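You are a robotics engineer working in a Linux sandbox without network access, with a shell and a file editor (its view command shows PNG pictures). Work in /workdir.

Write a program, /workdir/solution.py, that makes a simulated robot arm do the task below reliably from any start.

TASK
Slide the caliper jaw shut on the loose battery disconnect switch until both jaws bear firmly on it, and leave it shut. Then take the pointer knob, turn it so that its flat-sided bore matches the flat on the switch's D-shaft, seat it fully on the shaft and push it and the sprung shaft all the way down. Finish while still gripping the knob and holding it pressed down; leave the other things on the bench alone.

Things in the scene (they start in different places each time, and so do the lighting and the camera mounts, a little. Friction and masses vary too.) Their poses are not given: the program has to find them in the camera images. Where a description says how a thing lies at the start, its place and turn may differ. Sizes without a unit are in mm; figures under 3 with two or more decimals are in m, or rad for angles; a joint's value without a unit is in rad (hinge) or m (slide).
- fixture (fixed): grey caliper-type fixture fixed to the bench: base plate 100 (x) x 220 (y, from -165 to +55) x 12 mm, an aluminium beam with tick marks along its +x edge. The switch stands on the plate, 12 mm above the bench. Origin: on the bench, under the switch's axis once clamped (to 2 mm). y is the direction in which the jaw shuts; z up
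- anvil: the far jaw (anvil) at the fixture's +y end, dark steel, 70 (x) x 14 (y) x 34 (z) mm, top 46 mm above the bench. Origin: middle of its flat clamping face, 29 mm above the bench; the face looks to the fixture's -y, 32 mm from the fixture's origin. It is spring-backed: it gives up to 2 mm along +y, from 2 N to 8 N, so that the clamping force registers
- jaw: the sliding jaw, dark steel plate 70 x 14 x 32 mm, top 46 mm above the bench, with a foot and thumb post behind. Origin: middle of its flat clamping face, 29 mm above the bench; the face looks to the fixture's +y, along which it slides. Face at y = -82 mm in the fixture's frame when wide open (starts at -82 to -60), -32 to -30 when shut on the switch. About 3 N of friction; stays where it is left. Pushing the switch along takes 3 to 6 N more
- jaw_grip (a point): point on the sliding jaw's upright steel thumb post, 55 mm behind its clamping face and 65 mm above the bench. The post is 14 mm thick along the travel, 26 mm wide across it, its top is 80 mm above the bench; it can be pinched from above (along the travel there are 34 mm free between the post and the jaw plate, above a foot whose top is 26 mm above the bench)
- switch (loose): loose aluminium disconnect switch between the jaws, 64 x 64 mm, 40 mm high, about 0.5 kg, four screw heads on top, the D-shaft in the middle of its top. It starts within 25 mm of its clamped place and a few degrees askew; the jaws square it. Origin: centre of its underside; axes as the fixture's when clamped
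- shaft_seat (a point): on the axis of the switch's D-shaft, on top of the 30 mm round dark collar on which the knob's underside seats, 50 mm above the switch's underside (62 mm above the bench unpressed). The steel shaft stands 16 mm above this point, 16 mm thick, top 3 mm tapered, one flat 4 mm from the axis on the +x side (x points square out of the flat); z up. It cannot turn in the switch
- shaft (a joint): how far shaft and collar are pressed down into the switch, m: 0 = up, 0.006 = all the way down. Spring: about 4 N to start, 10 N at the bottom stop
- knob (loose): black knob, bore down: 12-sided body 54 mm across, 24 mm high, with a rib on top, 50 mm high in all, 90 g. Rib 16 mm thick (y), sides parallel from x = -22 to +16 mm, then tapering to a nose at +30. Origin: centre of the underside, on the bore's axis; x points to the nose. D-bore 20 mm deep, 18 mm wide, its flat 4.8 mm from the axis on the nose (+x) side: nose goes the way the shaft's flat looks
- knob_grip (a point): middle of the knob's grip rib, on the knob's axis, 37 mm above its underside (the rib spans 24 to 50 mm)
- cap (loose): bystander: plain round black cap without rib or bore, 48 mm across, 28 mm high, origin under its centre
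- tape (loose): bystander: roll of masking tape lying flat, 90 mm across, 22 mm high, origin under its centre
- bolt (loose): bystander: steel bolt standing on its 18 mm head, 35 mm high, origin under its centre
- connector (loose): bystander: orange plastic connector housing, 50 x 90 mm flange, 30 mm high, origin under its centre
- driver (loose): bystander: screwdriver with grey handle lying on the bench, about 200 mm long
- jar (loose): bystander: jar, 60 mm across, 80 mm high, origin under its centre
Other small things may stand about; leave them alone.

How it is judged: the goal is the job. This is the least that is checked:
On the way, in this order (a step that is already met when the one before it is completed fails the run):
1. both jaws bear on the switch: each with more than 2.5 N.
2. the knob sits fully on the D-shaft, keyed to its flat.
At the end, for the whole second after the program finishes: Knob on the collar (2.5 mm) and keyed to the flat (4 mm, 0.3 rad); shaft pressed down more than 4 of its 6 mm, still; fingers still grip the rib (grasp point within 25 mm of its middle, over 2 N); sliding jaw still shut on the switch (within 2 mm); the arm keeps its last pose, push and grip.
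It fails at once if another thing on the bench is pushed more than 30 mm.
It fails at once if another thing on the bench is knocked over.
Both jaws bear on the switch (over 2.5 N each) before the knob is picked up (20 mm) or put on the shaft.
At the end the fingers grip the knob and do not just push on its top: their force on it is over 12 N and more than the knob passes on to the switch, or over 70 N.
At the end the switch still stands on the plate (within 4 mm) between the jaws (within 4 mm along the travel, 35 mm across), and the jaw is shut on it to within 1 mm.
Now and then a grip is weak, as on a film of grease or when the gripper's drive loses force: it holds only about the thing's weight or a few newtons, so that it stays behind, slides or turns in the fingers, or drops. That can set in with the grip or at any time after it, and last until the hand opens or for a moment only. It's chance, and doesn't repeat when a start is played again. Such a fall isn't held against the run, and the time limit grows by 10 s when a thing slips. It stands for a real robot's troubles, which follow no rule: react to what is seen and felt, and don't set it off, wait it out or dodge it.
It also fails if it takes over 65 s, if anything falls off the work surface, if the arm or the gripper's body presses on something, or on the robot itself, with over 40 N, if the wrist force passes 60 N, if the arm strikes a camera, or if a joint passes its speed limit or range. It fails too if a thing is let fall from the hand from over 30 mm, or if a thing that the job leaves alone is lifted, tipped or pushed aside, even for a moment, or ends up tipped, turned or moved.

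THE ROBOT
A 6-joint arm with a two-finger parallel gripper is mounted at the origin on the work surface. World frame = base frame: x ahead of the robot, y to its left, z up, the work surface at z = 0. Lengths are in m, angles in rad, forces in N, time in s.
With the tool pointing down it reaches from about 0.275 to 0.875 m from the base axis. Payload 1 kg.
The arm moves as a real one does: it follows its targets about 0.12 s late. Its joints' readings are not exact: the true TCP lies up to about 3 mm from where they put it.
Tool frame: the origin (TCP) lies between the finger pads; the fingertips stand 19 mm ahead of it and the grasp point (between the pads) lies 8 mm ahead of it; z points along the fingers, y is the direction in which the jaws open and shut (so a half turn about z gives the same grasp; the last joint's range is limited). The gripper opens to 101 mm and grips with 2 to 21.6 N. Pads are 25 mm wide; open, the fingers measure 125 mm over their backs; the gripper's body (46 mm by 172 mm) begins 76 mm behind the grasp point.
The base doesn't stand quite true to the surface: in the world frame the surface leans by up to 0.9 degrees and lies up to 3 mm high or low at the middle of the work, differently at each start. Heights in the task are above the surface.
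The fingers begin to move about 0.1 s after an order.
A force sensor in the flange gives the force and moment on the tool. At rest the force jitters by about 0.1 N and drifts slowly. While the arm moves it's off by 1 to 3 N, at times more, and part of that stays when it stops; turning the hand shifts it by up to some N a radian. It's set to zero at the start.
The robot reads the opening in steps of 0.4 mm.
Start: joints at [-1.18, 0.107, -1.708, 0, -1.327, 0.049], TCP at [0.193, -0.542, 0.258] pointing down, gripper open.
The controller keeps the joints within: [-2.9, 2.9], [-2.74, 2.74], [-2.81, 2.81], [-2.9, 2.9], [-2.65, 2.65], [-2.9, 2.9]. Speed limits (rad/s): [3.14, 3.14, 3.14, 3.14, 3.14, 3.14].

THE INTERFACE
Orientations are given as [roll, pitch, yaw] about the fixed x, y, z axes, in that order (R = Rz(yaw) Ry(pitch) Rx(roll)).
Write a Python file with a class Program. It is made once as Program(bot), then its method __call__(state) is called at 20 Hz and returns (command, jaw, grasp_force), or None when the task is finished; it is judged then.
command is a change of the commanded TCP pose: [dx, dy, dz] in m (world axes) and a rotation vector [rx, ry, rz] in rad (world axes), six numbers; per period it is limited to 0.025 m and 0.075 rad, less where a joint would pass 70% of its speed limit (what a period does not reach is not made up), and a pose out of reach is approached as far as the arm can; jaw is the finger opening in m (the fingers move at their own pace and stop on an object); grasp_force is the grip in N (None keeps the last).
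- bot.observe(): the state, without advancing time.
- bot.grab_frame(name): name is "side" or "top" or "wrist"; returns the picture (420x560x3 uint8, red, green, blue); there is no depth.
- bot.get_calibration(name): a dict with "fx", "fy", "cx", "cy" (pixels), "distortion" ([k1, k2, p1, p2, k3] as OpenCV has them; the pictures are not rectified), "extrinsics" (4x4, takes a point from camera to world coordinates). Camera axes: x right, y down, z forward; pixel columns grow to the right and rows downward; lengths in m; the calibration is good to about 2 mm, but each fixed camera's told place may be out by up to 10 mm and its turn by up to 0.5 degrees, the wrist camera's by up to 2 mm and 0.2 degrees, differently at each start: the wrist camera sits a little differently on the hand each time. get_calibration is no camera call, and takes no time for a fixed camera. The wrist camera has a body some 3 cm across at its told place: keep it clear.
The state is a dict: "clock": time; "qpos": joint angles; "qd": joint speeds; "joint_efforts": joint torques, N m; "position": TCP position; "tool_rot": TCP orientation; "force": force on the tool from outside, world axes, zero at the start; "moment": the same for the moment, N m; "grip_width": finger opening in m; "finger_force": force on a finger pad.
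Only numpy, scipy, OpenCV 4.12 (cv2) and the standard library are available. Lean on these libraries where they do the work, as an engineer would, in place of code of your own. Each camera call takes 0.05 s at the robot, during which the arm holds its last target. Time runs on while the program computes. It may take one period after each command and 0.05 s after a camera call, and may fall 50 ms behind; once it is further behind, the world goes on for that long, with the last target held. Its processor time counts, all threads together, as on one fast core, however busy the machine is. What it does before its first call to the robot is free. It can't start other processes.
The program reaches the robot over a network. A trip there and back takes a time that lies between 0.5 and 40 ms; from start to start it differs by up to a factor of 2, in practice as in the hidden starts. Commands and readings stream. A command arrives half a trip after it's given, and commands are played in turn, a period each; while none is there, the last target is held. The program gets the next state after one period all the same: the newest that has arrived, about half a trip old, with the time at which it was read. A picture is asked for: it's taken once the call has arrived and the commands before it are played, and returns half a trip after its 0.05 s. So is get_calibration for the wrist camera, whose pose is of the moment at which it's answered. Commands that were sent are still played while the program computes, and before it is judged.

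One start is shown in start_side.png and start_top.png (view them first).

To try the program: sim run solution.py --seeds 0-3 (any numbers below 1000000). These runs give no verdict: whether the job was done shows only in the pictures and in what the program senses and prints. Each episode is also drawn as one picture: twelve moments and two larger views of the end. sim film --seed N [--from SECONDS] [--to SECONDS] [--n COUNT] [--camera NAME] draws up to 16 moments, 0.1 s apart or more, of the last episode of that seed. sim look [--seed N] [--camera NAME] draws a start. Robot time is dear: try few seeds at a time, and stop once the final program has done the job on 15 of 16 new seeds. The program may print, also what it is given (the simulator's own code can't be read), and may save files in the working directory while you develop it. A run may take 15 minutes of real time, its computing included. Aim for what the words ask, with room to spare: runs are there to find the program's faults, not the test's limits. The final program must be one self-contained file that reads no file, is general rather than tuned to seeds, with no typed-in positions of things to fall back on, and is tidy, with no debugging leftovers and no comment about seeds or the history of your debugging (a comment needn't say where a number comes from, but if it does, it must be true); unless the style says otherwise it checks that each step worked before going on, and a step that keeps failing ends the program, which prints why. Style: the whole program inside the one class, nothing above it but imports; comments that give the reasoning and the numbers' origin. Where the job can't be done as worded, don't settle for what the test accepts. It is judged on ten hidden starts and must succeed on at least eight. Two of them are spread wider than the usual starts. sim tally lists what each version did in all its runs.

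View /workdir/start_side.png

View /workdir/start_top.png

```bash
cd /workdir; ls -la; sim --help; sim run --help; sim look --help; sim film --help; nproc; python3 -c "import cv2,scipy,numpy;print(cv2.__version__,scipy.__version__,numpy.__version__)"
```

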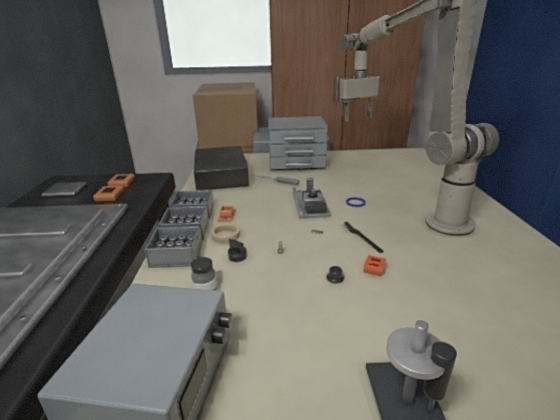

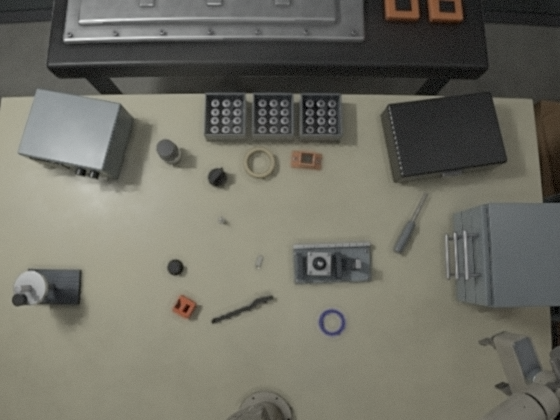

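```text
total 600
drwxr-xr-x  3 agent agent   4096 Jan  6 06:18 .
drwxr-xr-x 23 root  root    4096 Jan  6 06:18 ..
drwxr-xr-x  2 agent agent   4096 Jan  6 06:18 pics
-rw-r--r--  1 agent agent 298622 Jan  1  1970 start_side.png
-rw-r--r--  1 agent agent 302827 Jan  1  1970 start_top.png
usage: sim [-h] {run,look,film,tally} ...

positional arguments:
  {run,look,film,tally}

options:
  -h, --help            show this help message and exit
usage: sim run [-h] [--seeds SEEDS] [--film] program

positional arguments:
  program

options:
  -h, --help     show this help message and exit
  --seeds SEEDS
  --film
usage: sim look [-h] [--seed SEED] [--camera CAMERA]

options:
  -h, --help       show this help message and exit
  --seed SEED
  --camera CAMERA
usage: sim film [-h] [--seed SEED] [--from START] [--to STOP] [--n N]
                [--camera CAMERA]

options:
  -h, --help       show this help message and exit
  --seed SEED
  --from START
  --to STOP
  --n N
  --camera CAMERA
4
4.12.0 1.16.1 2.3.5
```

```bash
cd /workdir; for s in 0 1 2 3 4 5; do sim look --seed $s --camera top; done; sim look --seed 0 --camera wrist; sim look --seed 1; ls pics; sim tally
```

```text
picture: /workdir/pics/look_1.png
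picture: /workdir/pics/look_2.png
picture: /workdir/pics/look_3.png
picture: /workdir/pics/look_4.png
picture: /workdir/pics/look_5.png
picture: /workdir/pics/look_6.png
picture: /workdir/pics/look_7.png
picture: /workdir/pics/look_8.png
look_1.png
look_2.png
look_3.png
look_4.png
look_5.png
look_6.png
look_7.png
look_8.png
no runs yet
```

```bash
cd /workdir; python3 -c "
import cv2,numpy as np
im=[cv2.imread(f'pics/look_{i}.png') for i in range(1,9)]
print([i.shape for i in im])
cv2.imwrite('m.png',np.vstack([np.hstack(im[0:3]),np.hstack(im[3:6])]))
"
```

View /workdir/m.png

View /workdir/pics/look_7.png

```text
[(420, 560, 3), (420, 560, 3), (420, 560, 3), (420, 560, 3), (420, 560, 3), (420, 560, 3), (420, 560, 3), (420, 560, 3)]
```

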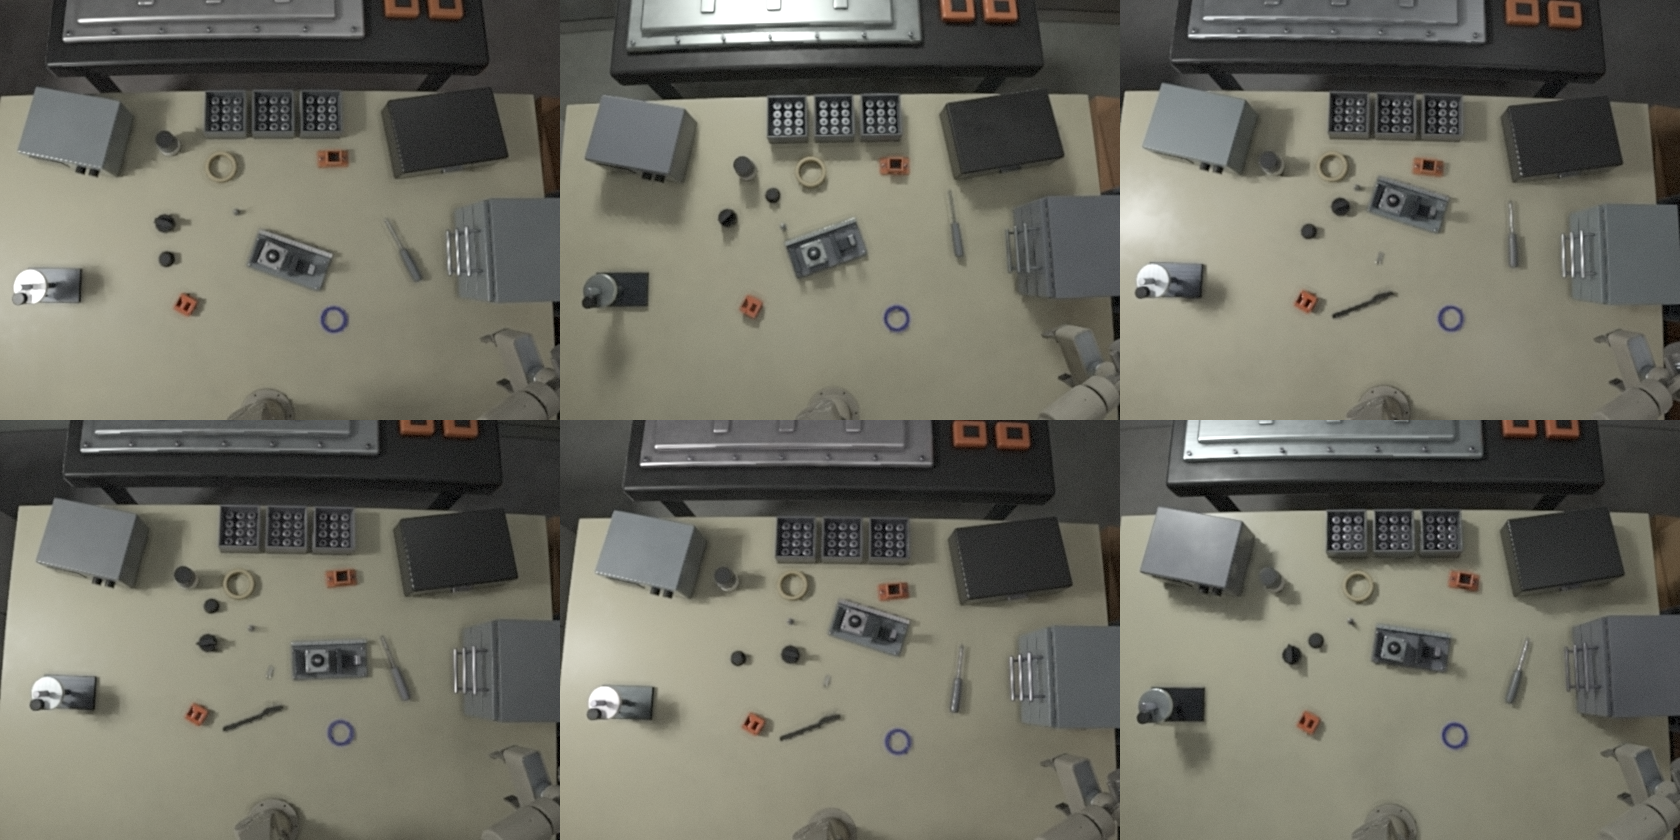

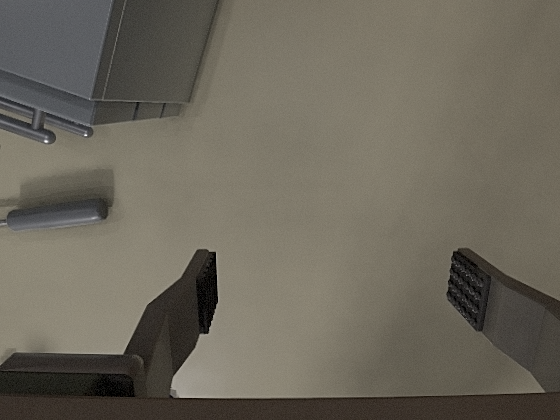

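```bash
cd /workdir; mkdir -p d; cat > p0.py <<'E'
import numpy as np, pickle
class Program:
    def __init__(s,bot):
        s.bot=bot
        np.set_printoptions(precision=4,suppress=True)
        print(bot.observe())
        d={}
        for n in ('top','side','wrist'):
            c=bot.get_calibration(n);print(n,c); d[n]=(c,bot.grab_frame(n))
        pickle.dump(d,open('/workdir/d/p0.pkl','wb'))
    def __call__(s,st): return None
E
sim run p0.py --seeds 0; ls d pics
```

```text
seed 0: ran (1.56 s)
  peaks (forces smoothed over 0.04 s; joint_speed as a share of its limit): {'wrist_N': 0.5, 'joint_speed': 0.01}
  printed:
    {'clock': 0.0, 'qpos': array([-1.18  ,  0.1162, -1.722 ,  0.0026, -1.3268,  0.049 ]), 'qd': array([ 0.0007,  0.0135, -0.0207,  0.004 , -0.0047, -0.0001]), 'joint_efforts': array([ -0.0552, -16.219 ,  13.6525,  -0.6187,  -0.0797,   0.0047]), 'position': array([ 0.191 , -0.5358,  0.2444]), 'tool_rot': array([-3.1402,  0.0236, -1.2297]), 'force': array([0., 0., 0.]), 'moment': array([-0.    , -0.0004,  0.0003]), 'finger_force': 0.0, 'grip_width': 0.100832}
    top {'fx': 414.46921405379913, 'fy': 414.46921405379913, 'cx': 275.8217390027393, 'cy': 212.19914196256212, 'distortion': array([-0.0852,  0.    ,  0.    ,  0.    ,  0.    ]), 'extrinsics': array([[-0.0102, -0.9914,  0.1305,  0.4203],
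           [-0.9999,  0.011 ,  0.0053, -0.033 ],
           [-0.0067, -0.1304, -0.9914,  1.2051],
           [ 0.    ,  0.    ,  0.    ,  1.    ]])}
    side {'fx': 360.64768678092605, 'fy': 360.64768678092605, 'cx': 281.056571919402, 'cy': 211.15612184234655, 'distortion': array([0.0204, 0.    , 0.    , 0.    , 0.    ]), 'extrinsics': array([[-0.9998, -0.0208, -0.0066,  0.5773],
           [-0.0034,  0.4441, -0.896 ,  1.0022],
           [ 0.0215, -0.8958, -0.444 ,  0.5733],
           [ 0.    ,  0.    ,  0.    ,  1.    ]])}
    wrist {'fx': 367.9805269266195, 'fy': 367.9805269266195, 'cx': 276.3719521913121, 'cy': 208.28701536681172, 'distortion': array([-0.0447,  0.    ,  0.    ,  0.    ,  0.    ]), 'extrinsics': array([[-0.9422, -0.3224, -0.0915,  0.2374],
           [-0.3351,  0.9054,  0.2606, -0.5935],
           [-0.0012,  0.2762, -0.9611,  0.3727],
           [ 0.    ,  0.    ,  0.    ,  1.    ]])}
1 run
d:
p0.pkl

pics:
look_1.png
look_2.png
look_3.png
look_4.png
look_5.png
look_6.png
look_7.png
look_8.png
```

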